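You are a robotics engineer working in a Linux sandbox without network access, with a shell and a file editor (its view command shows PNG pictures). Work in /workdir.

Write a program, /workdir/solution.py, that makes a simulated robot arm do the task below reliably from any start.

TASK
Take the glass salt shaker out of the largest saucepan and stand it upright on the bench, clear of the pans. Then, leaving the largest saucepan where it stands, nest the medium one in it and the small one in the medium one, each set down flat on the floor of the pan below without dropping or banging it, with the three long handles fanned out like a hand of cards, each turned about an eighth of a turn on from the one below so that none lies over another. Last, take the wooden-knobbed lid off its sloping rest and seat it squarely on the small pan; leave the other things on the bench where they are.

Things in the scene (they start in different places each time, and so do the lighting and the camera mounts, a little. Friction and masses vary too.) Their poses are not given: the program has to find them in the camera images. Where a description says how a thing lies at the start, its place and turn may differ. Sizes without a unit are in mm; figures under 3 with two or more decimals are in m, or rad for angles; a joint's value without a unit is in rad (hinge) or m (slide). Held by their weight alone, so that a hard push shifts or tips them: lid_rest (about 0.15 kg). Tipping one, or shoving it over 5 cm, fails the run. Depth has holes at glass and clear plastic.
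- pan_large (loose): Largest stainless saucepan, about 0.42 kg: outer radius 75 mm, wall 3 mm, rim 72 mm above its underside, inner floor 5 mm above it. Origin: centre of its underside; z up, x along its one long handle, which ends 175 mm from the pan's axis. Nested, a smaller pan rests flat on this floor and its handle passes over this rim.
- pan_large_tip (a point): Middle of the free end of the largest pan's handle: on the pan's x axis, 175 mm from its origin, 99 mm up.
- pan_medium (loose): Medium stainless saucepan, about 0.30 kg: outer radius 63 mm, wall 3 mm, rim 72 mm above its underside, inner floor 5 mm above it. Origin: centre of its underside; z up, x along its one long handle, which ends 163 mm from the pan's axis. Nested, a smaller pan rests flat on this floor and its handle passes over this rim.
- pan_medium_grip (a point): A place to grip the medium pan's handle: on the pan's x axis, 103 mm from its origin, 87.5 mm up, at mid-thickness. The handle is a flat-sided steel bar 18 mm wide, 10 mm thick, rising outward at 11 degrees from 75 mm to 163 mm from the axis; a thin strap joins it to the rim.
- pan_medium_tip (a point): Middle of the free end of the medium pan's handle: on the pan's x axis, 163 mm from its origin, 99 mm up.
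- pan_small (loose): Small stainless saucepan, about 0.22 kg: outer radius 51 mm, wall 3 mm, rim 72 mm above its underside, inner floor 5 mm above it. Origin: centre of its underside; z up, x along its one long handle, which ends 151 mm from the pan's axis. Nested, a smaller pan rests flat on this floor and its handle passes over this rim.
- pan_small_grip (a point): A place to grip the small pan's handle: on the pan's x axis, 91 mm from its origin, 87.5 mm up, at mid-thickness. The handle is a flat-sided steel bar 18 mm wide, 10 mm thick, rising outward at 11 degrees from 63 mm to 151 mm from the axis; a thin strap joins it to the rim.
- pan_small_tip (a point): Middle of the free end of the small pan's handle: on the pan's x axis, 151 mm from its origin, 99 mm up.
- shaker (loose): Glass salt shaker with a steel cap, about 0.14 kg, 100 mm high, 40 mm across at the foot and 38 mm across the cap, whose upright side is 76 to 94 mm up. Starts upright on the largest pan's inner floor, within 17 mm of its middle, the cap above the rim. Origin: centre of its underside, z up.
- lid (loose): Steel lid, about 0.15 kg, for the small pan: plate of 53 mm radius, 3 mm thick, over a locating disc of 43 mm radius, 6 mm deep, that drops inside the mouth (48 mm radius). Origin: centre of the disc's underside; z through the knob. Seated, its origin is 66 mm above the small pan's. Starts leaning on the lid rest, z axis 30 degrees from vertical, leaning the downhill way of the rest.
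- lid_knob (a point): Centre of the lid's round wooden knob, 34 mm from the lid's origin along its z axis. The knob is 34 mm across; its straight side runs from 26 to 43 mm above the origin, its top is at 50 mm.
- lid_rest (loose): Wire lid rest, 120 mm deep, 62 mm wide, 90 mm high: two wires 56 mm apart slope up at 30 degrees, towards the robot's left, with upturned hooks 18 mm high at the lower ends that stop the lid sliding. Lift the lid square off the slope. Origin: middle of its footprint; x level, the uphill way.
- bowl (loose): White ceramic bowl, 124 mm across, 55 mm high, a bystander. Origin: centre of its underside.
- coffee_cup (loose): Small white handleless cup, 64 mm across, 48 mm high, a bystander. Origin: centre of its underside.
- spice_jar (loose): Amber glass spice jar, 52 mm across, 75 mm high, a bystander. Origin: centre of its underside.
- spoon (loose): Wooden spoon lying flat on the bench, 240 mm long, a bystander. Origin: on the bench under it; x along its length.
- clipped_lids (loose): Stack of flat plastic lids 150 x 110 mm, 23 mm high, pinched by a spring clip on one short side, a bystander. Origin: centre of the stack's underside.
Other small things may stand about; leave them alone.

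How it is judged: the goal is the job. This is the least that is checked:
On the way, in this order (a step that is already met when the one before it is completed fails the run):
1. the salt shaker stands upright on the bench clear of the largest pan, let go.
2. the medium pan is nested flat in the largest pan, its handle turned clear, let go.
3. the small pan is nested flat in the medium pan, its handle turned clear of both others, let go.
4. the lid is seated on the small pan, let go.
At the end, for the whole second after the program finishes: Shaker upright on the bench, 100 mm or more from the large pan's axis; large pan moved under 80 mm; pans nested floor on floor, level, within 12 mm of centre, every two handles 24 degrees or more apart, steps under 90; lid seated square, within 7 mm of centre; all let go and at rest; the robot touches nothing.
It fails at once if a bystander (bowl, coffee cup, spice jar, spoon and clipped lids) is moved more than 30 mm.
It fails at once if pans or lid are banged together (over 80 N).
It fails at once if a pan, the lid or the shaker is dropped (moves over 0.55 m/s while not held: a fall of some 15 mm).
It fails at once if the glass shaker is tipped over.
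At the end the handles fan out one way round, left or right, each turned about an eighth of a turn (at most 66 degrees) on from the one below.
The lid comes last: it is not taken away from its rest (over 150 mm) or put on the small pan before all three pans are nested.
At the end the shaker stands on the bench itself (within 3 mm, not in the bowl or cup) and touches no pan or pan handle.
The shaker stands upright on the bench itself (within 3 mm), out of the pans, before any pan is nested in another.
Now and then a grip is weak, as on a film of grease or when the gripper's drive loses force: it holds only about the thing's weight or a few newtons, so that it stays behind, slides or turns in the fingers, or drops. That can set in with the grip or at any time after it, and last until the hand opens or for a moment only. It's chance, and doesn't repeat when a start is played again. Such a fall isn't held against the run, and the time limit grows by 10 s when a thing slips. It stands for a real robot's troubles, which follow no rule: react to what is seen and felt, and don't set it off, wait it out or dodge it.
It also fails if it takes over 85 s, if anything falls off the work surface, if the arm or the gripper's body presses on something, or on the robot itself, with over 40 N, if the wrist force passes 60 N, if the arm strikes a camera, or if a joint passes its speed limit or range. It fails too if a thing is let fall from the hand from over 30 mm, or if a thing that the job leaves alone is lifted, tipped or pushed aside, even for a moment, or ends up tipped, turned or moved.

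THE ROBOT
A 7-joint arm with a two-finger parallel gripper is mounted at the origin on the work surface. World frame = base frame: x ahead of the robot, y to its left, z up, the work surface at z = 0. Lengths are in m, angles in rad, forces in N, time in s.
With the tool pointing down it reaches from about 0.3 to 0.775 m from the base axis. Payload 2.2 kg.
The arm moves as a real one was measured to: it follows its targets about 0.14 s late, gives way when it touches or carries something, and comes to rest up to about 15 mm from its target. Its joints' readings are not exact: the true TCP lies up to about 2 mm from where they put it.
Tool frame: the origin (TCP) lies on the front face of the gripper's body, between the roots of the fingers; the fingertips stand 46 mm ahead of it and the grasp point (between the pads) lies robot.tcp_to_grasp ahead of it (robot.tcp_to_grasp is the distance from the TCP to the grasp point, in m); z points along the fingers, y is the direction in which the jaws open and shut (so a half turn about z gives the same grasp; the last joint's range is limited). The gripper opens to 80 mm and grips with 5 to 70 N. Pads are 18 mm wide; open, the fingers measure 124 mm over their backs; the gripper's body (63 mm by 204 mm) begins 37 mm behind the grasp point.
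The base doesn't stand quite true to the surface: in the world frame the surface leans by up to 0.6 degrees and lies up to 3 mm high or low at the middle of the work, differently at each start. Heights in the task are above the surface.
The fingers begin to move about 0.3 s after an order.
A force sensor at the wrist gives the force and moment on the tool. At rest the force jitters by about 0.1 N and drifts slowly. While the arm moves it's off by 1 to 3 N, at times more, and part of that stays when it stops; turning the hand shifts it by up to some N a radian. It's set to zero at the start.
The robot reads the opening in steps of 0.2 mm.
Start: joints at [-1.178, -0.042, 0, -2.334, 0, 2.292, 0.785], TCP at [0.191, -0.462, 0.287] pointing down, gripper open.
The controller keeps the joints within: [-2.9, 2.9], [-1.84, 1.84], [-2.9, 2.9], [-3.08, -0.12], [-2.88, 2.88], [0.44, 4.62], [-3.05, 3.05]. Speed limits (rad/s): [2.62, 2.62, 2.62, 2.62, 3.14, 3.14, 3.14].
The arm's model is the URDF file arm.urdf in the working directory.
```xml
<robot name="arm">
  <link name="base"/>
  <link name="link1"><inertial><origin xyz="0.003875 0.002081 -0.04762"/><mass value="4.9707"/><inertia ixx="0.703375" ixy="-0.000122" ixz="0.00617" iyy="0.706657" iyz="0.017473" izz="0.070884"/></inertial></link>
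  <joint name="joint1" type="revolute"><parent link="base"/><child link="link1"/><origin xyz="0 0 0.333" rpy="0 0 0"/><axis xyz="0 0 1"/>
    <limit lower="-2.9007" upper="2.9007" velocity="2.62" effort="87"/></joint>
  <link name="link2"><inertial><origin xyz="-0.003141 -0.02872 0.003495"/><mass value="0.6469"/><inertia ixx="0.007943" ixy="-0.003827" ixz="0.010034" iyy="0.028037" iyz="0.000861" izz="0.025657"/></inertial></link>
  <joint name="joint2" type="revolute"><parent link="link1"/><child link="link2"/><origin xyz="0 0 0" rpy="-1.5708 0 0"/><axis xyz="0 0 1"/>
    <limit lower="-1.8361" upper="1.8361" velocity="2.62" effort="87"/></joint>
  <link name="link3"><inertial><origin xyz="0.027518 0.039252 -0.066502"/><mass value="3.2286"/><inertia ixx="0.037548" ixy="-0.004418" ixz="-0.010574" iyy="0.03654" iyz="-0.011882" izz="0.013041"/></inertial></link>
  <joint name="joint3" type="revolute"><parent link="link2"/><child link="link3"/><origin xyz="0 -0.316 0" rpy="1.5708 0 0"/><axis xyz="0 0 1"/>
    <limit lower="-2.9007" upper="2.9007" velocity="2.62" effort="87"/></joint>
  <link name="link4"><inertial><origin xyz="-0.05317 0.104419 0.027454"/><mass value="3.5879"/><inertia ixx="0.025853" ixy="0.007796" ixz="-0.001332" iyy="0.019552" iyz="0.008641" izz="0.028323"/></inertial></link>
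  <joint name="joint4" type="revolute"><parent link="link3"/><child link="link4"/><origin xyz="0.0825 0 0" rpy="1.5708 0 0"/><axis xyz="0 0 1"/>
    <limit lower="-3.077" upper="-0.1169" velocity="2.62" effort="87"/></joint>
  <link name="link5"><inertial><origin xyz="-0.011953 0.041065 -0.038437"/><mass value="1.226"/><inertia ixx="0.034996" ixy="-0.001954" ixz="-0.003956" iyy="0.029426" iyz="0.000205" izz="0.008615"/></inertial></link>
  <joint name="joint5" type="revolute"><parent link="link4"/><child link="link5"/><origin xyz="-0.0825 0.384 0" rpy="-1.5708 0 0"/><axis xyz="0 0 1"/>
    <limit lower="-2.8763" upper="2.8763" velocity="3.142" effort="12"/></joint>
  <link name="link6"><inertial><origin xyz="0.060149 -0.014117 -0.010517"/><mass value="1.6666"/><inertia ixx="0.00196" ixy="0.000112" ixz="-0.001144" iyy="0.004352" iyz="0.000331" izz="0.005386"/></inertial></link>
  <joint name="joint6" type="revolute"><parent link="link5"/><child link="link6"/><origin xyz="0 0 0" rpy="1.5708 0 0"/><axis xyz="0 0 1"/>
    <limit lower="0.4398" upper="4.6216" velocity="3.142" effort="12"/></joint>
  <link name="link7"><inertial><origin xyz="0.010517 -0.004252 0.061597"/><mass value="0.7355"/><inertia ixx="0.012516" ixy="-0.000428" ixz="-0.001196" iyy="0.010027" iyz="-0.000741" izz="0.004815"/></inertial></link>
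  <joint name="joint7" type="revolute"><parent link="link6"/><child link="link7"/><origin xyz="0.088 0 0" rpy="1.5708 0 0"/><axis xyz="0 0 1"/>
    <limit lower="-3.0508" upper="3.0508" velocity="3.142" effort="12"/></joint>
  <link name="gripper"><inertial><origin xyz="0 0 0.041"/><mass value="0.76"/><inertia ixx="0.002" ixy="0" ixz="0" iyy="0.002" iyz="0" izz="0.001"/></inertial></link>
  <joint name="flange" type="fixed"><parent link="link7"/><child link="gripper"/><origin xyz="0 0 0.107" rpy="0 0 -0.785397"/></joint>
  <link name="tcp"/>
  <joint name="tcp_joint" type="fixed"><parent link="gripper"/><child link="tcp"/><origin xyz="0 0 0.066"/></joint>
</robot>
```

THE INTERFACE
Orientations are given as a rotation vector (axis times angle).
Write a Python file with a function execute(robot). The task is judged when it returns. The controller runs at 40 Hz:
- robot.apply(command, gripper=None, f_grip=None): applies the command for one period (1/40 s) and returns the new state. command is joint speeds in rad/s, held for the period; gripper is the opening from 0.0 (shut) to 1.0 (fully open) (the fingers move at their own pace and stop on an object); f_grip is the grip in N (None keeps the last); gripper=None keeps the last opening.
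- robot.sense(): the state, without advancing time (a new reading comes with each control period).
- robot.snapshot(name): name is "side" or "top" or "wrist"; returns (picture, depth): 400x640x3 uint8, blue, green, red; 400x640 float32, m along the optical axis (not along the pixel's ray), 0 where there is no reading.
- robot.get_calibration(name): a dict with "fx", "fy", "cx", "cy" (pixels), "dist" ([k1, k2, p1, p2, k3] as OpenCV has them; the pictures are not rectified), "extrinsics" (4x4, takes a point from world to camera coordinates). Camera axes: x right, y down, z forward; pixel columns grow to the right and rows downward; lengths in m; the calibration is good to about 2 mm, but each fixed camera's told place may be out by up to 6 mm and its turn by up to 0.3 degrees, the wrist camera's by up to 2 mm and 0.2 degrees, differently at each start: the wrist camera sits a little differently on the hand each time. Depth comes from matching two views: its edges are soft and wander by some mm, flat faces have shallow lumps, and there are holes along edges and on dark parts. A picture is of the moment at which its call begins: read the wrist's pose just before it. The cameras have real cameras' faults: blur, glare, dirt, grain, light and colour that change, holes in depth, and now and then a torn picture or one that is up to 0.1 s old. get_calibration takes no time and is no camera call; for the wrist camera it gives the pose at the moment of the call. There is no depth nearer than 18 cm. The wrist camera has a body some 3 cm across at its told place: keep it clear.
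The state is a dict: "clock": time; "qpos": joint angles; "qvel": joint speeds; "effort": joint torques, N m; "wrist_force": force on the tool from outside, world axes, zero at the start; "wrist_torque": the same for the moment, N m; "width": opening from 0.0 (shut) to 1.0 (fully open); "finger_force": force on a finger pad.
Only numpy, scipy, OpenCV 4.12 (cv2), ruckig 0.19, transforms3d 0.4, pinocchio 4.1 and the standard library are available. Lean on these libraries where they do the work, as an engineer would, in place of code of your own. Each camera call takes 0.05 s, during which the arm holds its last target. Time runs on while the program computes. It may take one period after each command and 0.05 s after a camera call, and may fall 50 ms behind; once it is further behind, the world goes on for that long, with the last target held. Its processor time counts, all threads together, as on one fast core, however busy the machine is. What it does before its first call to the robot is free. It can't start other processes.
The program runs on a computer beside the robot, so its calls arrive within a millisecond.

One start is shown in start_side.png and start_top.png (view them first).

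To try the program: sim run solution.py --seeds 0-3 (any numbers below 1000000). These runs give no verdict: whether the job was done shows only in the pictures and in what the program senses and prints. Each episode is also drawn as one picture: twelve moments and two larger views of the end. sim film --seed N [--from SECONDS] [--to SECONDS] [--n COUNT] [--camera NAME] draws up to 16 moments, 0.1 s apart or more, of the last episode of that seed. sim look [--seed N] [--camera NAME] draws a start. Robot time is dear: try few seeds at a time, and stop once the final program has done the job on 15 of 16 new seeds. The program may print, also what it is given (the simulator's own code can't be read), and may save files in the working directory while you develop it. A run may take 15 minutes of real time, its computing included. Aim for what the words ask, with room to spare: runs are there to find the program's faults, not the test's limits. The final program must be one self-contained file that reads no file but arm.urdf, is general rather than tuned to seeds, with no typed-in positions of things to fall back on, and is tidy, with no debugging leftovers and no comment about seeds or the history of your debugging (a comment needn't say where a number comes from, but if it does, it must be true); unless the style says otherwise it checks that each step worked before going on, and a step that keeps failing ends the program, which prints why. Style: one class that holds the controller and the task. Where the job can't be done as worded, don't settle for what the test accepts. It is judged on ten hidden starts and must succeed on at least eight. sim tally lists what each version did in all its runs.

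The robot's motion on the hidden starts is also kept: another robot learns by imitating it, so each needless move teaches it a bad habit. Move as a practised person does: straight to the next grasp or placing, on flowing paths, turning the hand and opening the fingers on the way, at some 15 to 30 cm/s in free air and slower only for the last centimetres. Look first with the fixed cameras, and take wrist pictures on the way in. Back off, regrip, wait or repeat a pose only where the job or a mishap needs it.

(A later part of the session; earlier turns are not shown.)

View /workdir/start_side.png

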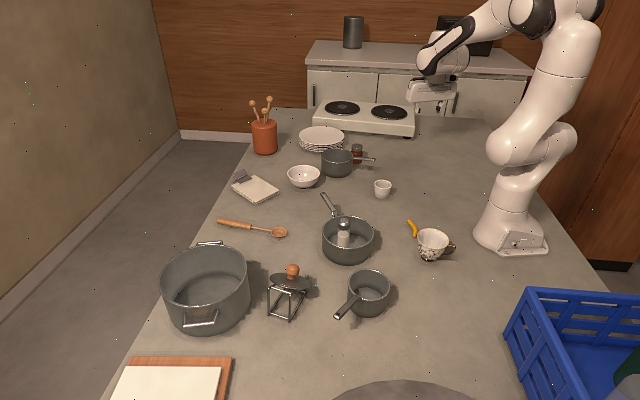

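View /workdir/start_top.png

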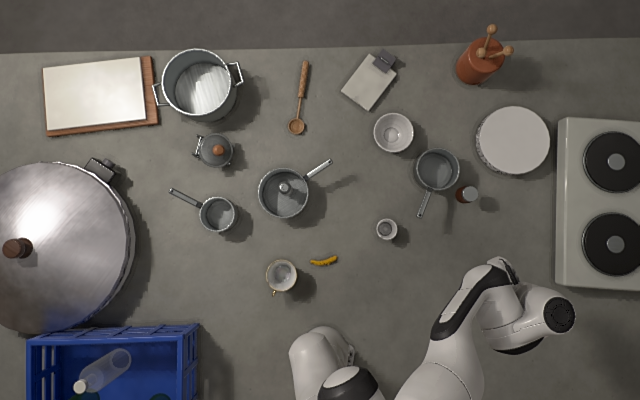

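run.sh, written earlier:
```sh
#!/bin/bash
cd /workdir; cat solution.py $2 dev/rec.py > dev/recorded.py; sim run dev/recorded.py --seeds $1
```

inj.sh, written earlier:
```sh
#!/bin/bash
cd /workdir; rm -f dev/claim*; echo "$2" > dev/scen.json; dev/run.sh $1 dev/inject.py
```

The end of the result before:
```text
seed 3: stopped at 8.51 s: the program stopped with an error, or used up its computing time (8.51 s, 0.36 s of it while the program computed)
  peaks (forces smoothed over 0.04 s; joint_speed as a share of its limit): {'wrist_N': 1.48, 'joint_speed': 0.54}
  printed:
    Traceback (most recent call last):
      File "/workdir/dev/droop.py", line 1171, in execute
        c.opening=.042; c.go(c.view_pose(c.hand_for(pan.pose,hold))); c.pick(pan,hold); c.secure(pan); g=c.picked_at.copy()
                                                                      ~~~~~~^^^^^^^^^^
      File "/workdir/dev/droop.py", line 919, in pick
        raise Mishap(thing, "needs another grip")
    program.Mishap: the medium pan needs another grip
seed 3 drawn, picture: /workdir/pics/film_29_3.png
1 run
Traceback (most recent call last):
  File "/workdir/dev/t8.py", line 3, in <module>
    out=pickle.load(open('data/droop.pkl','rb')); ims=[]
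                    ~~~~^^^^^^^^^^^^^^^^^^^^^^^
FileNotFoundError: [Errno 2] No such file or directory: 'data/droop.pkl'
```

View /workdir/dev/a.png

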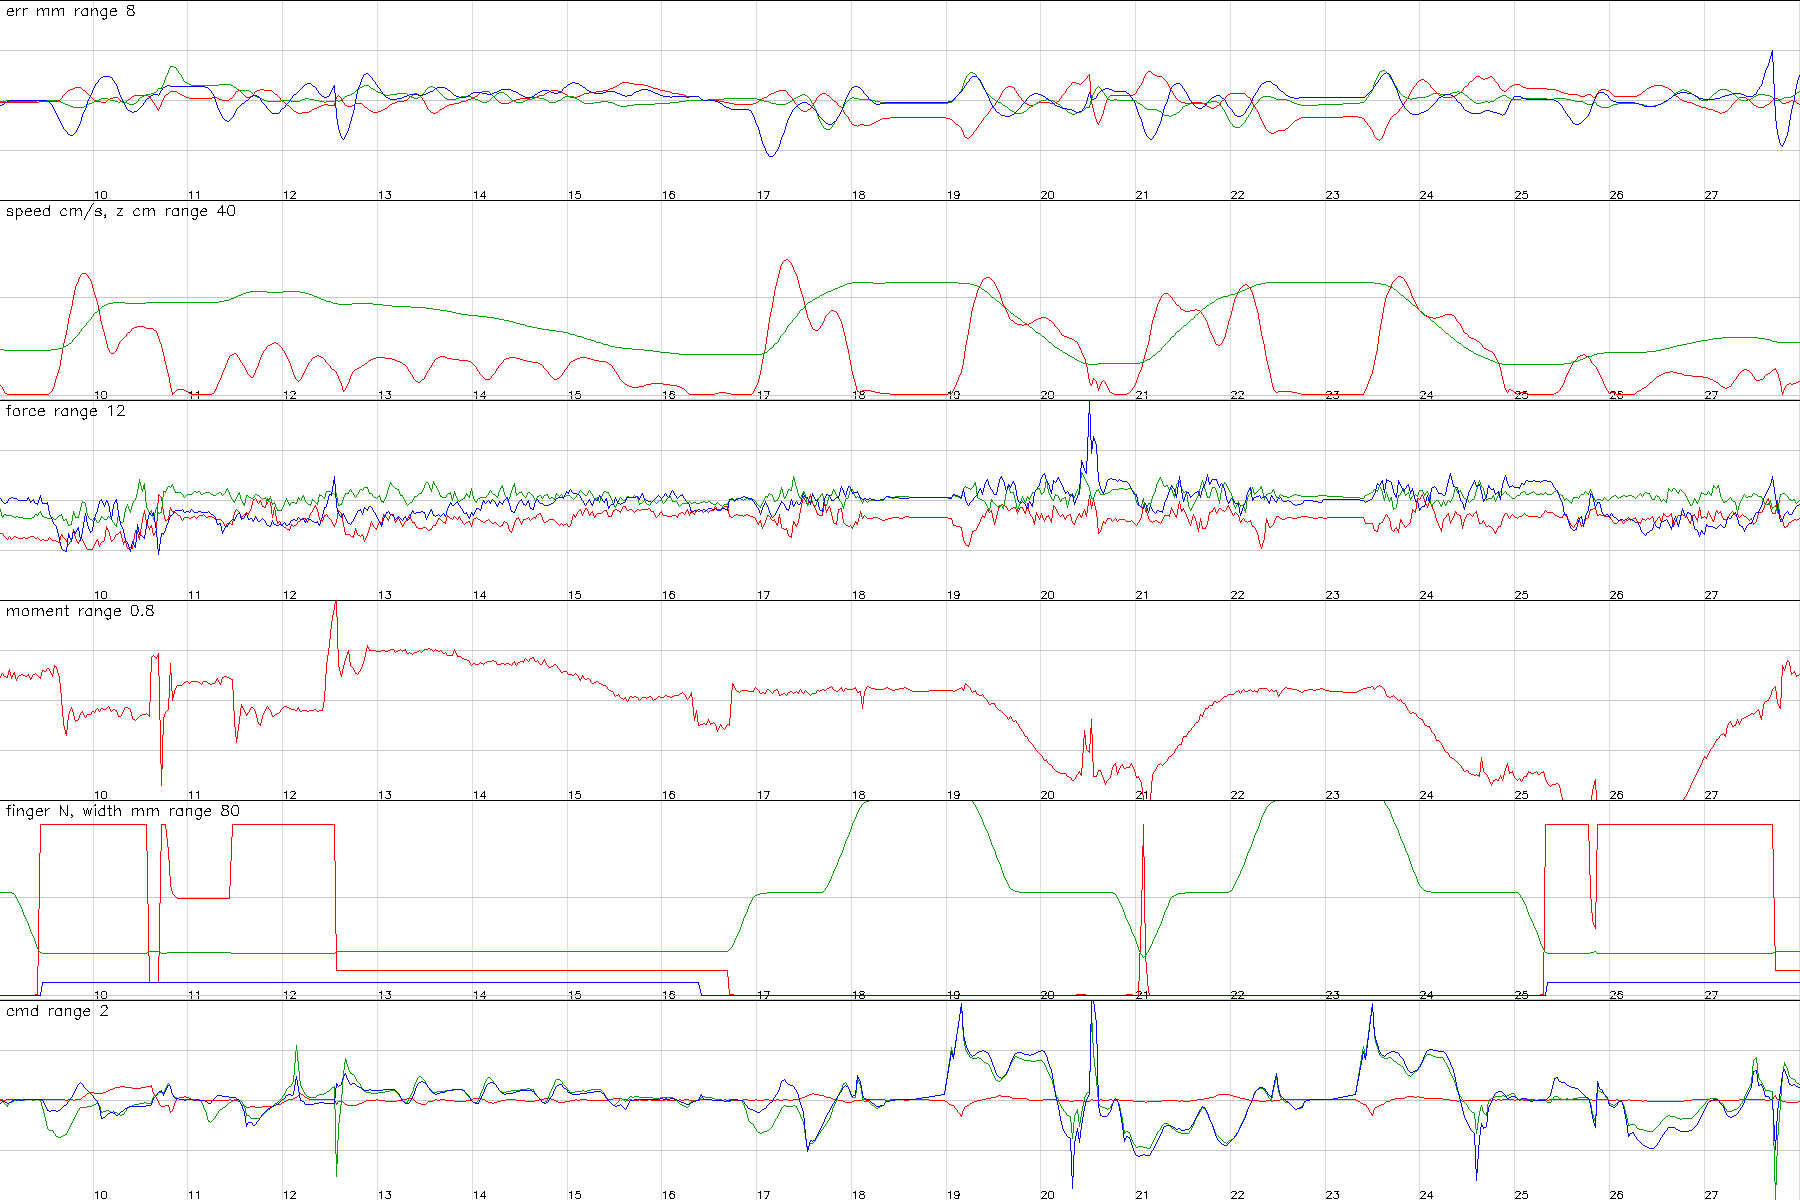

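```bash
cd /workdir; sim run dev/droop.py --seeds 5-5;python3 dev/t8.py
```

View /workdir/dev/a.png

```text
seed 5: ran (52.56 s, 0.18 s of it while the program computed)
  peaks (forces smoothed over 0.04 s; joint_speed as a share of its limit): {'wrist_N': 5.63, 'joint_speed': 0.77}
seed 5 drawn, picture: /workdir/pics/film_30_5.png
1 run
medium pan 1 0.0 -0.0
medium pan 1 6.1 2.2
medium pan 1 27.0 10.2
medium pan -1 0.0 -0.0
medium pan -1 22.3 8.3
medium pan -1 47.3 18.9
small pan 1 0.0 0.0
small pan 1 16.6 7.3
small pan 1 57.0 30.5
small pan -1 0.0 0.0
small pan -1 23.3 10.5
small pan -1 36.7 17.4
```

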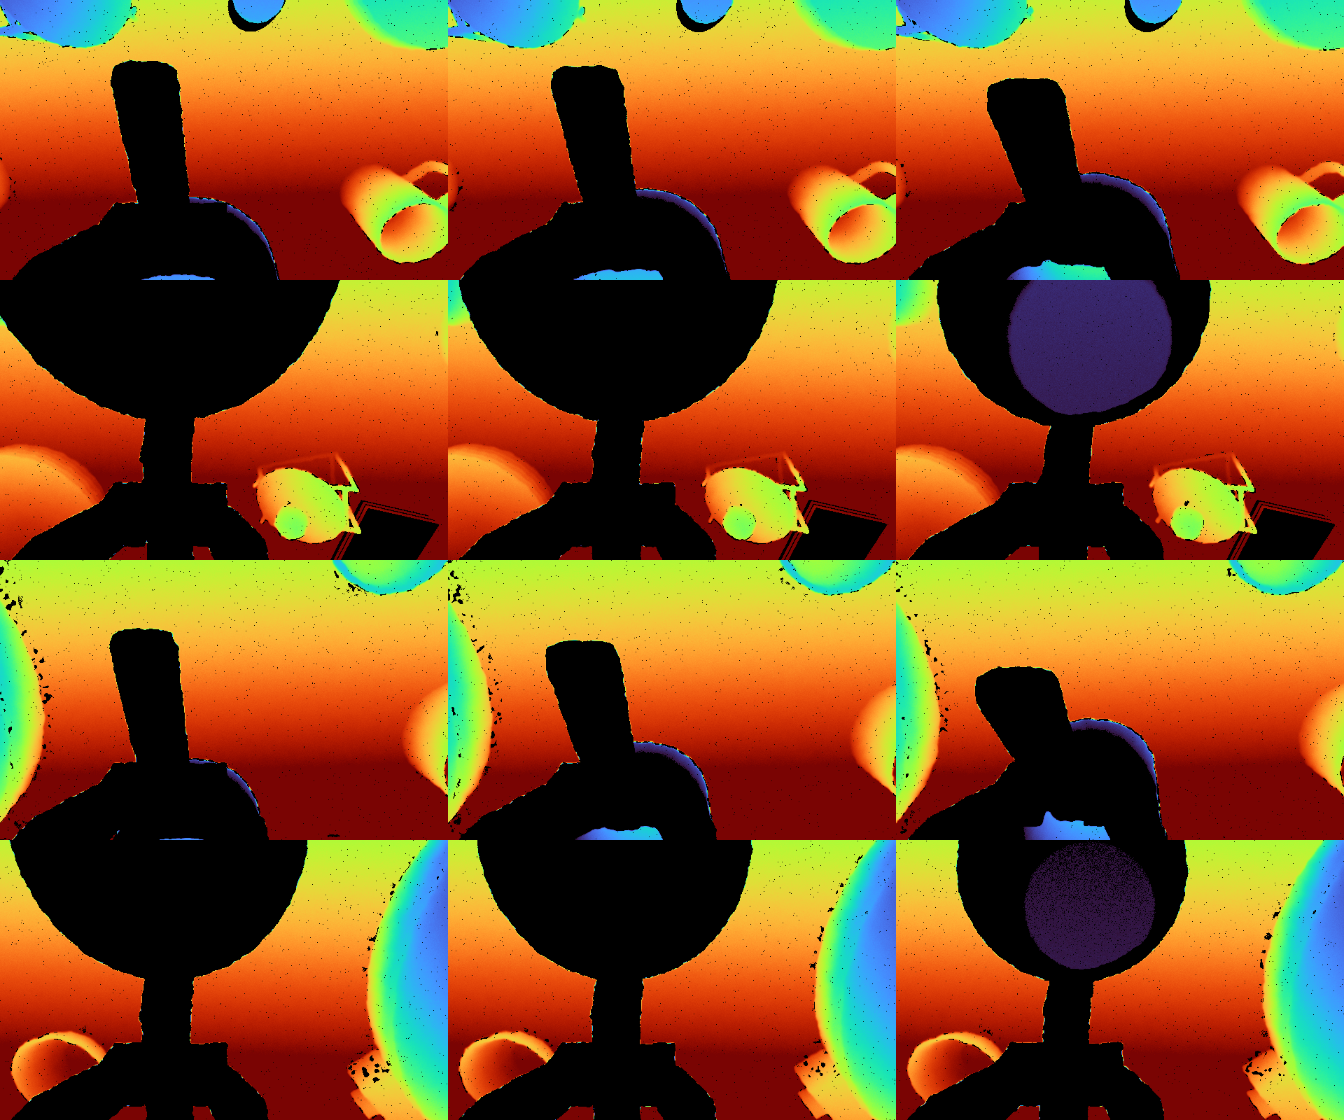

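```bash
cd /workdir; cat > dev/t9.py <<'E'
import sys,time; sys.path.insert(0,'.')
from solution import *
from armsim import Fake
import pickle
from scipy.optimize import minimize
np.set_printoptions(precision=1,suppress=True,linewidth=220)
c=PanNester(Fake()); out=pickle.load(open('data/droop.pkl','rb')); ims=[]
for n,hold,h,cam,D,e,_ in out:
    pan=c.medium if n[0]=='m' else c.small; hold=Hold(*hold); R=pan.radius
    d,z=hold[0][0]+R,hold[0][2]; L=np.hypot(d,z); th=np.degrees(np.arcsin(min(1,(z+e)/L))-np.arctan2(z,d))
    depth=D[::3,::3]; P=(c.rays['wrist']*depth[...,None])@cam[:3,:3].T+cam[:3,3]; far=np.linalg.norm(P-h[:3],axis=2)
    vote=np.where((depth==0)|(far<.13),1.,np.where(far>.2,-1.,0)); vote[96:]=0; vote=cv2.resize(vote,None,fx=3,fy=3)[1:401,1:641]
    t=np.linspace(0,2*np.pi,32,endpoint=False); body=np.array([[R*np.cos(a),R*np.sin(a),z] for a in t for z in (0,RIM)])
    bar=np.array([c.handle_point(R,o)+[0,y,z] for o in (.012,.1) for y in (-.009,.009) for z in (-.005,.005)])
    def ren(x):
        H=hold._replace(point=hold.point+np.array(x[1:])/1e3,upright=-np.radians(x[0])); p=c.thing_in(h,H); m=np.zeros((400,640),'u1')
        for part in (body,bar): cv2.fillConvexPoly(m,cv2.convexHull(c.project(cam,c.to_world(p,part))[0].astype('i4')),1)
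        return m
    f=lambda x:-cv2.mean(vote,ren(x))[0]*cv2.countNonZero(ren(x))
    res=[]
    t0=time.time()
    for free in ([0],[0,1],[0,1,2],[0,1,2,3]):
        x=min(([a,s,0,0] for a in range(0,65,5) for s in ((0,10,20) if 1 in free else (0,))),key=f); x=np.array(x,float)
        def g(u): y=x.copy(); y[free]=u; return f(y)
        u=minimize(g,x[free],method='Nelder-Mead',options=dict(initial_simplex=x[free]+np.vstack([np.zeros(len(free)),3*np.eye(len(free))]),xatol=.2,fatol=20)).x; res.append(u); x[free]=u
    print(n,round(np.cos(hold[1])),round(th,1),*res,round(time.time()-t0,2))
    im=np.uint8(np.dstack([vote*100+100]*3)); im[cv2.morphologyEx(ren(x),cv2.MORPH_GRADIENT,np.ones((3,3)))>0]=(0,0,255); ims.append(cv2.resize(im,None,fx=.7,fy=.7))
cv2.imwrite('dev/a.png',np.vstack([np.hstack(ims[i:i+3]) for i in range(0,12,3)]))
E
python3 dev/t9.py
```

View /workdir/dev/a.png

```text
medium pan 1 -0.0 [-7.5] [-7.2  1.6] [-6.9  2.   0.2] [-2.1  0.3 -0.7  6.7] 0.2
medium pan 1 2.2 [-1.5] [-2.8  1.6] [-2.3  1.7  0.1] [ 2.2  1.2 -1.3  7.5] 0.23
medium pan 1 10.2 [10.8] [7.7 2.1] [10.5  1.3  2.5] [10.4  3.5 -1.8  8.4] 0.24
medium pan -1 -0.0 [1.4] [0.8 0.6] [-0.6  1.1 -1.1] [-2.   0.  -0.9  2.3] 0.18
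medium pan -1 8.3 [9.2] [9.4 0.6] [ 7.9  0.8 -1.7] [ 7.6  0.7 -1.6  0.3] 0.22
medium pan -1 18.9 [19.4] [20.   1.4] [18.5  0.6 -1.7] [18.1  0.5 -1.6  0.5] 0.25
small pan 1 0.0 [-5.1] [-6.8  3.4] [-3.8  2.6  0.8] [-2.   2.3 -1.1  6.4] 0.25
small pan 1 7.3 [6.1] [2.3 4.6] [7.4 3.  2.4] [ 7.1  4.4 -0.6  6. ] 0.21
small pan 1 30.5 [18.3] [16.4  5.2] [18.5  3.5  3.1] [19.2  7.6 -1.8  7.6] 0.24
small pan -1 0.0 [-0.4] [-0.6  0.8] [-1.7  1.5 -0.8] [-2.9  0.5 -0.8  1.8] 0.24
small pan -1 10.5 [5.9] [5.6 1.4] [ 3.8  1.1 -1.8] [ 1.2 -0.4 -1.5  3.8] 0.24
small pan -1 17.4 [17.2] [17.7  3. ] [15.8  1.9 -1.7] [14.3  1.3 -1.7  2.2] 0.2
```

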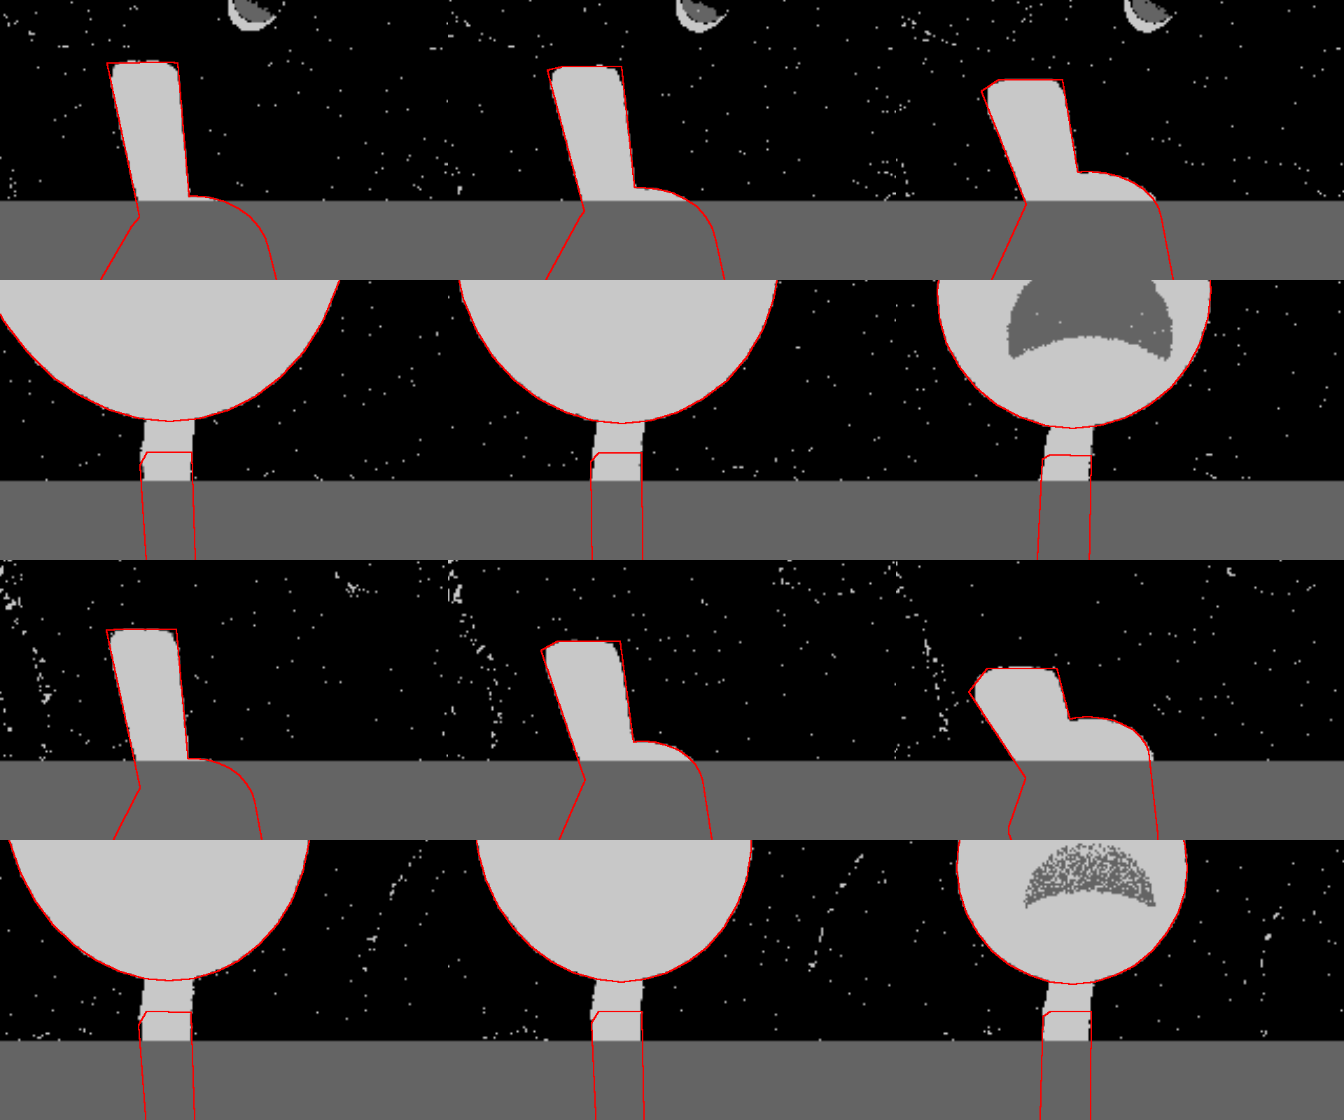

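```bash
cd /workdir; for sec in "(.009,.002),(.006,.005)" "(.009,0),(.0075,.003),(.004,.005)"; do sed -i "s/for o in (.012,.1) .*/for o in (.012,.1) for a,b in ($sec) for y in (-a,a) for z in (-b,b)])/" dev/t9.py; python3 dev/t9.py; done
```

```text
medium pan 1 -0.0 [-4.3] [-5.9  1.3] [-0.6 -0.1  1.2] [-0.5  0.1  0.8  1.5] 0.17
medium pan 1 2.2 [1.3] [0.6 1. ] [4.  0.4 1.2] [3.5 0.6 0.7 1.6] 0.23
medium pan 1 10.2 [10.6] [9.7 1.4] [11.3  0.9  1.2] [11.4  1.2  0.8  1.1] 0.23
medium pan -1 -0.0 [1.3] [0.7 0.8] [-0.5  1.  -1.2] [-1.6  0.3 -0.9  1.9] 0.23
medium pan -1 8.3 [9.5] [9.6 0.9] [ 7.5  1.1 -1.7] [ 6.7  0.3 -1.5  1.6] 0.27
medium pan -1 18.9 [19.4] [20.1  1.2] [18.3  0.7 -1.7] [19.2  1.  -1.7 -1.4] 0.25
small pan 1 0.0 [-2.3] [-3.7  2.8] [-0.5  2.   1. ] [-0.4  2.   0.9  0.5] 0.2
small pan 1 7.3 [6.3] [6.  3.4] [8.1 2.9 1.1] [8.2 3.3 0.5 1.9] 0.21
small pan 1 30.5 [18.3] [17.7  3.9] [19.3  3.3  1.3] [19.   3.3  1.3  0.1] 0.21
small pan -1 0.0 [-0.6] [-0.4  0.8] [-1.4  1.2 -0.9] [-2.2  0.9 -0.8  1. ] 0.19
small pan -1 10.5 [5.9] [5.5 1.4] [ 3.8  1.2 -1.7] [ 4.9  1.7 -1.8 -1.5] 0.17
small pan -1 17.4 [17.2] [17.9  3.1] [15.6  2.1 -1.9] [14.8  1.7 -1.8  1.4] 0.19
medium pan 1 -0.0 [-1.5] [-4.   0.8] [-0.1  0.   1.3] [ 0.7 -0.4  2.1 -2.2] 0.22
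medium pan 1 2.2 [3.5] [2.9 0.4] [4.6 0.2 1.1] [ 4.4 -0.2  2.  -2.7] 0.24
medium pan 1 10.2 [10.8] [10.3  1.2] [11.7  0.6  1.3] [11.6 -0.1  2.1 -2. ] 0.22
medium pan -1 -0.0 [1.3] [1.  0.6] [-0.8  1.2 -1.1] [-1.3  0.5 -0.9  1.5] 0.22
medium pan -1 8.3 [9.4] [9.4 0.5] [ 7.8  1.1 -1.5] [ 6.4  0.3 -1.5  1.6] 0.22
medium pan -1 18.9 [19.4] [20.   1.4] [18.4  0.6 -1.7] [19.6  1.1 -1.8 -2.1] 0.22
small pan 1 0.0 [-0.8] [-1.6  2.2] [0.  1.9 0.8] [-0.9  2.1  2.  -4.4] 0.23
small pan 1 7.3 [7.3] [7.7 2.7] [8.4 2.7 0.9] [ 8.6  2.2  1.9 -2.2] 0.25
small pan 1 30.5 [18.7] [18.4  3.4] [19.3  2.8  1.4] [19.2  2.5  1.5 -0.6] 0.19
small pan -1 0.0 [-0.4] [-0.6  0.9] [-1.4  1.2 -0.9] [-2.1  0.9 -0.7  0.7] 0.24
small pan -1 10.5 [5.9] [5.6 1.4] [ 3.7  1.2 -1.8] [ 3.9  1.2 -1.7  0.4] 0.19
small pan -1 17.4 [17.2] [17.9  2.8] [15.8  2.2 -1.6] [14.3  1.6 -1.5  2.3] 0.19
```

```bash
cd /workdir && sed -n 1,420p solution.py
```

```bash
cd /workdir && sed -n 420,800p solution.py
```

```bash
cd /workdir && sed -n 800,1200p solution.py
```

```bash
cd /workdir && cat dev/t9.py dev/rec.py dev/run.sh dev/inj.sh dev/ed.py; ls dev; sim tally
```

```text
"""Take the shaker out of the large saucepan, nest the three pans with fanned handles, seat the lid.

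A pose, of the hand or of a thing, is the vector (x, y, z, yaw, tilt about x, tilt about y) in
world axes. The hand's pose is that of its grasp point; with no tilt its fingers point down.
"""
from collections import deque, namedtuple
from dataclasses import dataclass
from itertools import product

import cv2
import numpy as np
import pinocchio as pin
import ruckig
from scipy import ndimage
from scipy.spatial import cKDTree

DT = 1 / 40
UP = np.array([0, 0, 1.0, 0, 0, 0])

# The arm's servo, as identified from its joint torques: springs and dampers at the joints and
# at the flange, working against dry friction.
JOINT_STIFFNESS = np.diag([40.0, 30, 50, 25, 35, 25, 10])
JOINT_DAMPING = np.diag([4.0, 6, 5, 5, 3, 2, 1])
FLANGE_STIFFNESS = np.diag([400.0] * 3 + [15.0] * 3)
FLANGE_DAMPING = np.diag([37.0] * 3 + [2.0] * 3)
FRICTION = np.array([0.7, 1.3, 0.6, 0.8, 0.4, 0.45, 0.35])
SERVO_DELAY = 0.04
HAND_MOMENT = 0.15  # N m read at the wrist for each m/s^2 that the hand is swung sideways

# Motion: (speed, acceleration) of the grasp point.
TRAVEL, DESCENT, CAREFUL = (0.28, 0.9), (0.22, 0.6), (0.16, 0.5)
SEEK, CREEP = (0.07, 0.5), (0.02, 0.3)
TURN_SPEED, TURN_ACCELERATION, JOINT_SPEED = 1.8, 4.5, 1.0
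VIEW_RISE = 0.125  # hand this far above a grip: the wrist camera has depth on the thing

# The things.
RIM, FLOOR, LID_SEAT = 0.072, 0.005, 0.066
HANDLE_SLOPE = np.tan(np.radians(11))
HANGING = np.radians(55)  # a pan hanging freely from the grip has swung down this far
LID_LEAN = np.radians(30)
MAX_OPENING = 0.080
FINGER_ROOM = 0.024  # the fingers open this much wider than what they go round
LEVEL = np.radians(2)  # a smaller tilt counts as none
FANS = np.radians([45, -45, 37, -37, 53, -53])  # turn from each handle to the next, best first

# The map of the bench: its near right corner, its cell size and its number of cells.
MAP_CORNER, CELL, MAP_SHAPE = np.array([0.16, -0.60]), 0.004, (180, 300)

PRESS = 12  # N: the most that a thing is pushed down with
LOOSE_GRIP = 10  # N: a pan can turn in the fingers but not leave them
MAX_TRIES = 4


# How the hand sits on a thing: the point gripped (in the thing's frame), the hand's yaw from the
# thing's, and how much less than the thing the hand leans towards the thing's x axis.
Hold = namedtuple("Hold", "point yaw upright")


class Mishap(Exception):
    """A step went wrong and may be tried again."""

    def __init__(self, thing, what):
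        super().__init__(f"the {thing.name} {what}")
        self.thing = thing


class Failure(Exception):
    """The job can't go on."""


@dataclass(eq=False)
class Thing:
    """A known shape, how it is held, and where it is believed to be."""
    name: str
    points: np.ndarray    # on its surface, in its own frame
    normals: np.ndarray
    outline: np.ndarray   # fewer points, for judging clearance
    radius: float
    mass: float
    grips: list           # places to grip in its own frame, the best first
    width: float          # across the grip
    force: float
    has_handle: bool = False
    pose: np.ndarray = None


class PanNester:
    """The arm's controller, its perception and the task."""

    def __init__(self, robot):
        self.robot = robot
        self.model = pin.buildModelFromUrdf("arm.urdf")
        self.data = self.model.createData()
        self.tcp = self.model.getFrameId("tcp")
        self.flange = self.model.getFrameId("gripper")

        self.large = self.make_pan("large pan", 0.075, 0.42)
        self.medium = self.make_pan("medium pan", 0.063, 0.30)
        self.small = self.make_pan("small pan", 0.051, 0.22)
        self.shaker = self.make_round(
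            "shaker", [(0, .100), (.012, .100), (.017, .098), (.019, .094), (.019, .076),
                       (.020, 0), (0, 0)], mass=0.14, grip_height=0.085, width=0.038, force=40)
        self.lid = self.make_round(
            "lid", [(0, .050), (.009, .0495), (.014, .047), (.017, .043), (.017, .026),
                    (.009, .015), (.033, .0125), (.053, .009), (.053, .006), (.043, .006),
                    (.043, 0), (0, 0)], mass=0.15, grip_height=0.034, width=0.034, force=40)
        self.things = [self.large, self.medium, self.small, self.shaker, self.lid]
        self.below = {self.medium: self.large, self.small: self.medium, self.lid: self.small}

        self.state = robot.sense()
        self.reach = robot.tcp_to_grasp
        self.rays = {name: self.pixel_rays(name, step) for name, step in (("top", 1), ("wrist", 3))}
        self.target = self.state["qpos"].copy()   # the servo's target: the sum of all commands
        self.wanted = self.target.copy()          # where the joints should be
        self.trim = np.zeros(7)                   # integral action, as joint torques
        self.offset = np.zeros(7)                 # how far the target is set off from `wanted`
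        self.rest = self.hand_pose(self.target[0])
        self.legs = []
        self.opening, self.grip_force = MAX_OPENING, 40
        self.held = self.hold = self.picked_at = None
        self.load = 0.0
        self.lifts = deque([0.0], maxlen=12)      # recent upward forces on the hand
        self.moments = deque([0.0], maxlen=12)    # recent moments about the jaws' axis
        self.empty_moment = 0.0

        self.bench = self.clutter = self.busy = self.large_from_above = None
        self.fan = None
        self.aligned = False
        self.tries = dict.fromkeys(self.things, 0)

    # ------------------------------------------------------------------ geometry

    @staticmethod
    def wrap(angle):
        return (angle + np.pi) % (2 * np.pi) - np.pi

    @staticmethod
    def rotation(pose):
        return pin.exp3(np.array([pose[4], pose[5], 0.0])) @ pin.rpy.rpyToMatrix(0, 0, pose[3])

    @classmethod
    def to_world(cls, pose, points):
        return points @ cls.rotation(pose).T + pose[:3]

    @classmethod
    def to_local(cls, pose, points):
        return (points - pose[:3]) @ cls.rotation(pose)

    @classmethod
    def pose_from(cls, position, rotation, yaw_near):
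        """The pose vector of a position and a rotation matrix, with its yaw near `yaw_near`."""
        axis = np.array([-rotation[1, 2], rotation[0, 2], 0.0])
        sine = np.linalg.norm(axis)
        tilt = axis * np.arctan2(sine, rotation[2, 2]) / max(sine, 1e-9)
        level = pin.exp3(-tilt) @ rotation
        yaw = yaw_near + cls.wrap(np.arctan2(level[1, 0], level[0, 0]) - yaw_near)
        return np.array([*position, yaw, tilt[0], tilt[1]])

    @staticmethod
    def revolve(profile, step):
        """Points and outward normals of an (r, z) outline, given from the top of the axis down."""
        rings = []
        for a, b in zip(np.array(profile[:-1]), np.array(profile[1:])):
            length = np.linalg.norm(b - a)
            outward, upward = (a[1] - b[1]) / length, (b[0] - a[0]) / length
            count = int(np.ceil(length / step))
            for r, z in a + np.outer((np.arange(count) + 0.5) / count, b - a):
                turn = np.linspace(0, 2 * np.pi, int(2 * np.pi * r / step) + 3, endpoint=False)
                c, s, one = np.cos(turn), np.sin(turn), np.ones_like(turn)
                rings.append(np.c_[r * c, r * s, z * one, outward * c, outward * s, upward * one])
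        return np.vstack(rings)

    @staticmethod
    def handle_point(radius, out):
        """The middle of a pan's handle, `out` beyond its wall."""
        return np.array([radius + out, 0, 0.0875 + (out - 0.040) * HANDLE_SLOPE])

    @classmethod
    def make_pan(cls, name, radius, mass):
        inner = radius - 0.003
        profile = [(0, FLOOR), (inner, FLOOR), (inner, RIM), (radius, RIM), (radius, 0), (0, 0)]
        section = [(0, y, .005, -HANDLE_SLOPE, 0, 1) for y in (-.006, -.002, .002, .006)]
        section += [(0, .009 * s, z, 0, s, 0) for s in (-1, 1) for z in (-.004, 0, .004)]
        bar = np.vstack([np.array(section) + np.r_[cls.handle_point(radius, out), 0, 0, 0]
                         for out in np.linspace(0.012, 0.100, 23)])
        bar[:, 3:] /= np.linalg.norm(bar[:, 3:], axis=1, keepdims=True)
        surface = np.vstack([cls.revolve(profile, 0.004), bar])
        hull = cls.revolve([(inner, RIM), (radius, RIM), (radius, 0), (inner, 0)], 0.015)
        grips = [cls.handle_point(radius, out) for out in (0.034, 0.048)]
        return Thing(name, surface[:, :3], surface[:, 3:], np.vstack([hull, bar[::3]])[:, :3],
                     radius, mass, grips, width=0.018, force=70, has_handle=True)

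    @classmethod
    def make_round(cls, name, profile, mass, grip_height, width, force):
        surface = cls.revolve(profile, 0.003)
        return Thing(name, surface[:, :3], surface[:, 3:], cls.revolve(profile, 0.012)[:, :3],
                     max(r for r, _ in profile), mass, [np.array([0, 0, grip_height])], width, force)

    @staticmethod
    def hand_outline(opening):
        """Points on the fingers, the gripper's body, the camera and the wrist."""
        def block(*spans):
            return list(product(*(np.linspace(a, b, int(abs(b - a) / 0.016) + 2) for a, b in spans)))
        points = block((-.032, .032), (-.102, .102), (.037, .037))
        points += block((-.032, .032), (-.102, .102), (.09, .09))
        points += block((.05, .086), (-.04, -.006), (.065, .065))
        points += block((-.05, .05), (-.05, .05), (.15, .15))
        for side in (-1, 1):
            points += block((-.009, .009), (side * opening / 2, side * (opening / 2 + .018)),
                            (-.009, .020))
        return np.array(points)

    @staticmethod
    def lean(heading, angle):
        """The tilt that leans the z axis by `angle` towards `heading`."""
        return angle * np.array([-np.sin(heading), np.cos(heading)])

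    def hand_for(self, pose, hold):
        """The pose of the hand that holds a thing at `pose`."""
        return np.r_[self.to_world(pose, hold.point), pose[3] + hold.yaw,
                     pose[4:] - self.lean(pose[3], hold.upright)]

    def thing_in(self, hand, hold):
        """The pose of the thing in a hand: the inverse of hand_for."""
        yaw = hand[3] - hold.yaw
        pose = np.r_[hand[:3], yaw, hand[4:] + self.lean(yaw, hold.upright)]
        pose[:3] = self.to_world(pose, -hold.point)
        return pose

    # ------------------------------------------------------------------ arm control

    def kinematics(self, q):
        """Position and rotation of the hand (z up, against the fingers) at joint angles q."""
        pin.framesForwardKinematics(self.model, self.data, q)
        tcp = self.data.oMf[self.tcp]
        return tcp.translation + self.reach * tcp.rotation[:, 2], tcp.rotation * [1, -1, -1]

    def hand_pose(self, yaw_near=None):
        """The measured pose of the hand."""
        yaw_near = self.planned()[3] if yaw_near is None else yaw_near
        return self.pose_from(*self.kinematics(self.state["qpos"]), yaw_near)

    def jacobian(self, q, frame):
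        return pin.computeFrameJacobian(self.model, self.data, q, frame, pin.LOCAL_WORLD_ALIGNED)

    def joints_for(self, pose, q, steps=3):
        """Inverse kinematics from the guess q, with the elbow's swivel (joint 3) left alone."""
        goal = self.rotation(pose)
        for _ in range(steps):
            position, rotation = self.kinematics(q)
            error = np.r_[pose[:3] - position + self.reach * (goal - rotation)[:, 2],
                          pin.log3(goal @ rotation.T)]
            J = self.jacobian(q, self.tcp) * [1, 1, 0, 1, 1, 1, 1]
            q = q + J.T @ np.linalg.solve(J @ J.T + 1e-4 * np.eye(6), error)
        return q

    def joints_at(self, pose):
        bearing = np.arctan2(pose[1], pose[0])
        guess = np.array([bearing, 0.3, 0, -2.0, 0, 2.3, bearing + np.pi / 4 - pose[3]])
        return self.joints_for(pose, guess, steps=6)

    def stretch(self, pose):
        """How near a pose takes the arm to its limits: 0 if at ease, infinite if out of reach."""
        q = self.joints_at(pose)
        margin = np.min([q - self.model.lowerPositionLimit, self.model.upperPositionLimit - q])
        if np.linalg.norm(self.kinematics(q)[0] - pose[:3]) > 0.001 or q[3] > -0.75 or margin < 0.08:
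            return np.inf
        return max(q[3] + 1.3, 0.0) + 3 * max(0.25 - margin, 0.0)

    def reachable(self, pose):
        return self.stretch(pose) < np.inf

    def timing(self, start, end, pace):
        """A jerk-limited profile from 0 to 1 for the straight move from start to end."""
        change = end - start
        length = max(np.linalg.norm(change[:3]), 1e-4)
        turn = max(abs(change[3]), 2 * np.linalg.norm(change[4:]), 1e-4)
        joints = [self.joints_at(start + share * change) for share in np.linspace(0, 1, 6)]
        swing = max(5 * np.abs(np.diff(joints, axis=0))[:, :6].max(), 1e-4)
        return self.profile(min(pace[0] / length, TURN_SPEED / turn, JOINT_SPEED / swing),
                            min(pace[1] / length, TURN_ACCELERATION / turn))

    @staticmethod
    def profile(speed, acceleration, initial_speed=0.0):
        request, profile = ruckig.InputParameter(1), ruckig.Trajectory(1)
        request.current_position, request.target_position = [0.0], [1.0]
        request.current_velocity, request.max_velocity = [initial_speed], [speed]
        request.max_acceleration, request.max_jerk = [acceleration], [6 * acceleration]
        ruckig.Ruckig(1).calculate(request, profile)
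        return profile

    def go(self, pose, pace=TRAVEL):
        """Start a leg to `pose`. Legs add up, so overlapping ones round the corner."""
        start = self.destination()
        self.legs.append((None, self.timing(start, pose, pace), pose - start))

    def destination(self):
        return self.rest + sum(change for _, _, change in self.legs)

    def planned(self, ahead=0.0):
        """Where the legs put the hand, `ahead` seconds from now."""
        pose = self.rest.copy()
        for start, profile, change in self.legs:
            if start is not None:
                time = min(max(self.state["clock"] + ahead - start, 0.0), profile.duration)
                pose += change * profile.at_time(time)[0][0]
        return pose

    def to_go(self):
        return np.linalg.norm((self.destination() - self.planned())[:3])

    def time_left(self):
        now = self.state["clock"]
        return max([profile.duration + (SERVO_DELAY if start is None else start - now)
                    for start, profile, _ in self.legs], default=0.0)

    def halt(self):
        """Drop the remaining legs and stay where the hand is."""
        self.rest, self.legs = self.hand_pose(), []

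    def brake(self):
        """Drop the remaining legs and come smoothly to a stop."""
        here = self.planned()
        velocity = (self.planned(0.01) - here) / 0.01
        self.rest = here
        self.legs = [(self.state["clock"], self.profile(8.0, 100.0, 8.0), velocity / 8.0)]
        self.until(lambda: not self.legs)

    def tick(self, lead=0.0):
        """One control period: set the servo's target so that the hand keeps to its plan.
        `lead` sets the target that many seconds further on."""
        self.state = self.robot.sense()
        now, q, speed = self.state["clock"], self.state["qpos"], self.state["qvel"]
        legs, self.legs = self.legs, []
        for start, profile, change in legs:
            start = now + SERVO_DELAY if start is None else start
            if now > start + profile.duration:
                self.rest = self.rest + change
            else:
                self.legs.append((start, profile, change))

        self.wanted = self.joints_for(self.planned(), self.wanted)
        soon = self.joints_for(self.planned(SERVO_DELAY), self.wanted, 2)
        later = self.joints_for(self.planned(2 * SERVO_DELAY), soon, 2)
        velocity = (later - self.wanted) / (2 * SERVO_DELAY)
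        acceleration = (later - 2 * soon + self.wanted) / SERVO_DELAY ** 2
        error = self.wanted - q

        J = self.jacobian(q, self.flange)
        stiffness = JOINT_STIFFNESS + J.T @ FLANGE_STIFFNESS @ J
        damping = JOINT_DAMPING + J.T @ FLANGE_DAMPING @ J
        weight = 9.81 * self.held.mass if self.held else 0.0
        self.load += 0.2 * (weight - self.load)
        self.trim = np.clip(self.trim + 3 * DT * stiffness @ error, -2 * FRICTION, 2 * FRICTION)
        torque = (damping @ (velocity + 0.7 * ((soon - self.wanted) / SERVO_DELAY - speed))
                  + pin.crba(self.model, self.data, q) @ acceleration
                  + FRICTION * np.tanh((velocity + 3 * error) / 0.02)
                  + J[2] * self.load + self.trim)
        self.offset += 0.7 * (np.linalg.solve(stiffness, torque) + 1.5 * error - self.offset)

        limit = 0.8 * self.model.velocityLimit
        command = np.clip((soon + lead * velocity + self.offset - self.target) / DT, -limit, limit)
        self.target = self.target + command * DT
        self.state = self.robot.apply(command, self.opening / MAX_OPENING, self.grip_force)

        axes = self.kinematics(q)[1].T
        swing = axes[0] @ J[:3] @ (self.state["qvel"] - speed) / DT
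        self.moments.append(axes[1] @ self.state["wrist_torque"]
                            - (HAND_MOMENT + 0.016 * self.load) * swing)
        self.lifts.append(self.state["wrist_force"][2])

    def until(self, done, watch=None, timeout=10.0):
        """Keep moving until done(), calling watch() each period; returns whether it came in time."""
        deadline = self.state["clock"] + timeout
        while not done():
            if self.state["clock"] > deadline:
                return False
            self.tick()
            if watch:
                watch()
        return True

    # ------------------------------------------------------------------ perception

    def pixel_rays(self, camera, step):
        lens = self.robot.get_calibration(camera)
        matrix = np.array([[lens["fx"], 0, lens["cx"]], [0, lens["fy"], lens["cy"]], [0, 0, 1]])
        pixels = np.dstack(np.meshgrid(np.arange(0.0, 640, step), np.arange(0.0, 400, step)))
        rays = cv2.undistortPoints(pixels.reshape(-1, 1, 2), matrix, lens["dist"])
        return np.dstack([rays.reshape(pixels.shape), np.ones(pixels.shape[:2])])

    def camera_pose(self, camera):
        return np.linalg.inv(self.robot.get_calibration(camera)["extrinsics"])

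    def above_bench(self, points):
        return points[..., 2] - points[..., :2] @ self.bench[:2] - self.bench[2]

    @staticmethod
    def cells_of(xy):
        cells = np.rint((xy - MAP_CORNER) / CELL).astype(int)
        return tuple(np.clip(cells[..., i], 0, MAP_SHAPE[i] - 1) for i in (0, 1))

    def height_map(self, points):
        """The greatest height over the bench in each cell, NaN where nothing was seen."""
        heights = np.full(MAP_SHAPE, -1.0)
        np.maximum.at(heights, self.cells_of(points[:, :2]), self.above_bench(points))
        heights[[0, -1]] = heights[:, [0, -1]] = -1.0
        heights = ndimage.grey_closing(heights, 3)
        return np.where(heights > -1, heights, np.nan)

    def top_view(self):
        """The top camera's points, less the arm, and their colours: the median of three shots."""
        camera = self.camera_pose("top")
        pictures, depths = zip(*(self.robot.snapshot("top") for _ in range(3)))
        depths = np.sort(depths, axis=0)
        depth = np.where(depths[1] > 0, depths[1], depths[2])
        points = (self.rays["top"] * depth[..., None]) @ camera[:3, :3].T + camera[:3, 3]
        arm = cv2.dilate(np.uint8((points[..., 2] > 0.23) & (depth > 0)), np.ones((9, 9)))
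        seen = (depth > 0) & (arm == 0)
        return points[seen], cv2.blur(pictures[-1], (3, 3))[seen].astype(float)
```

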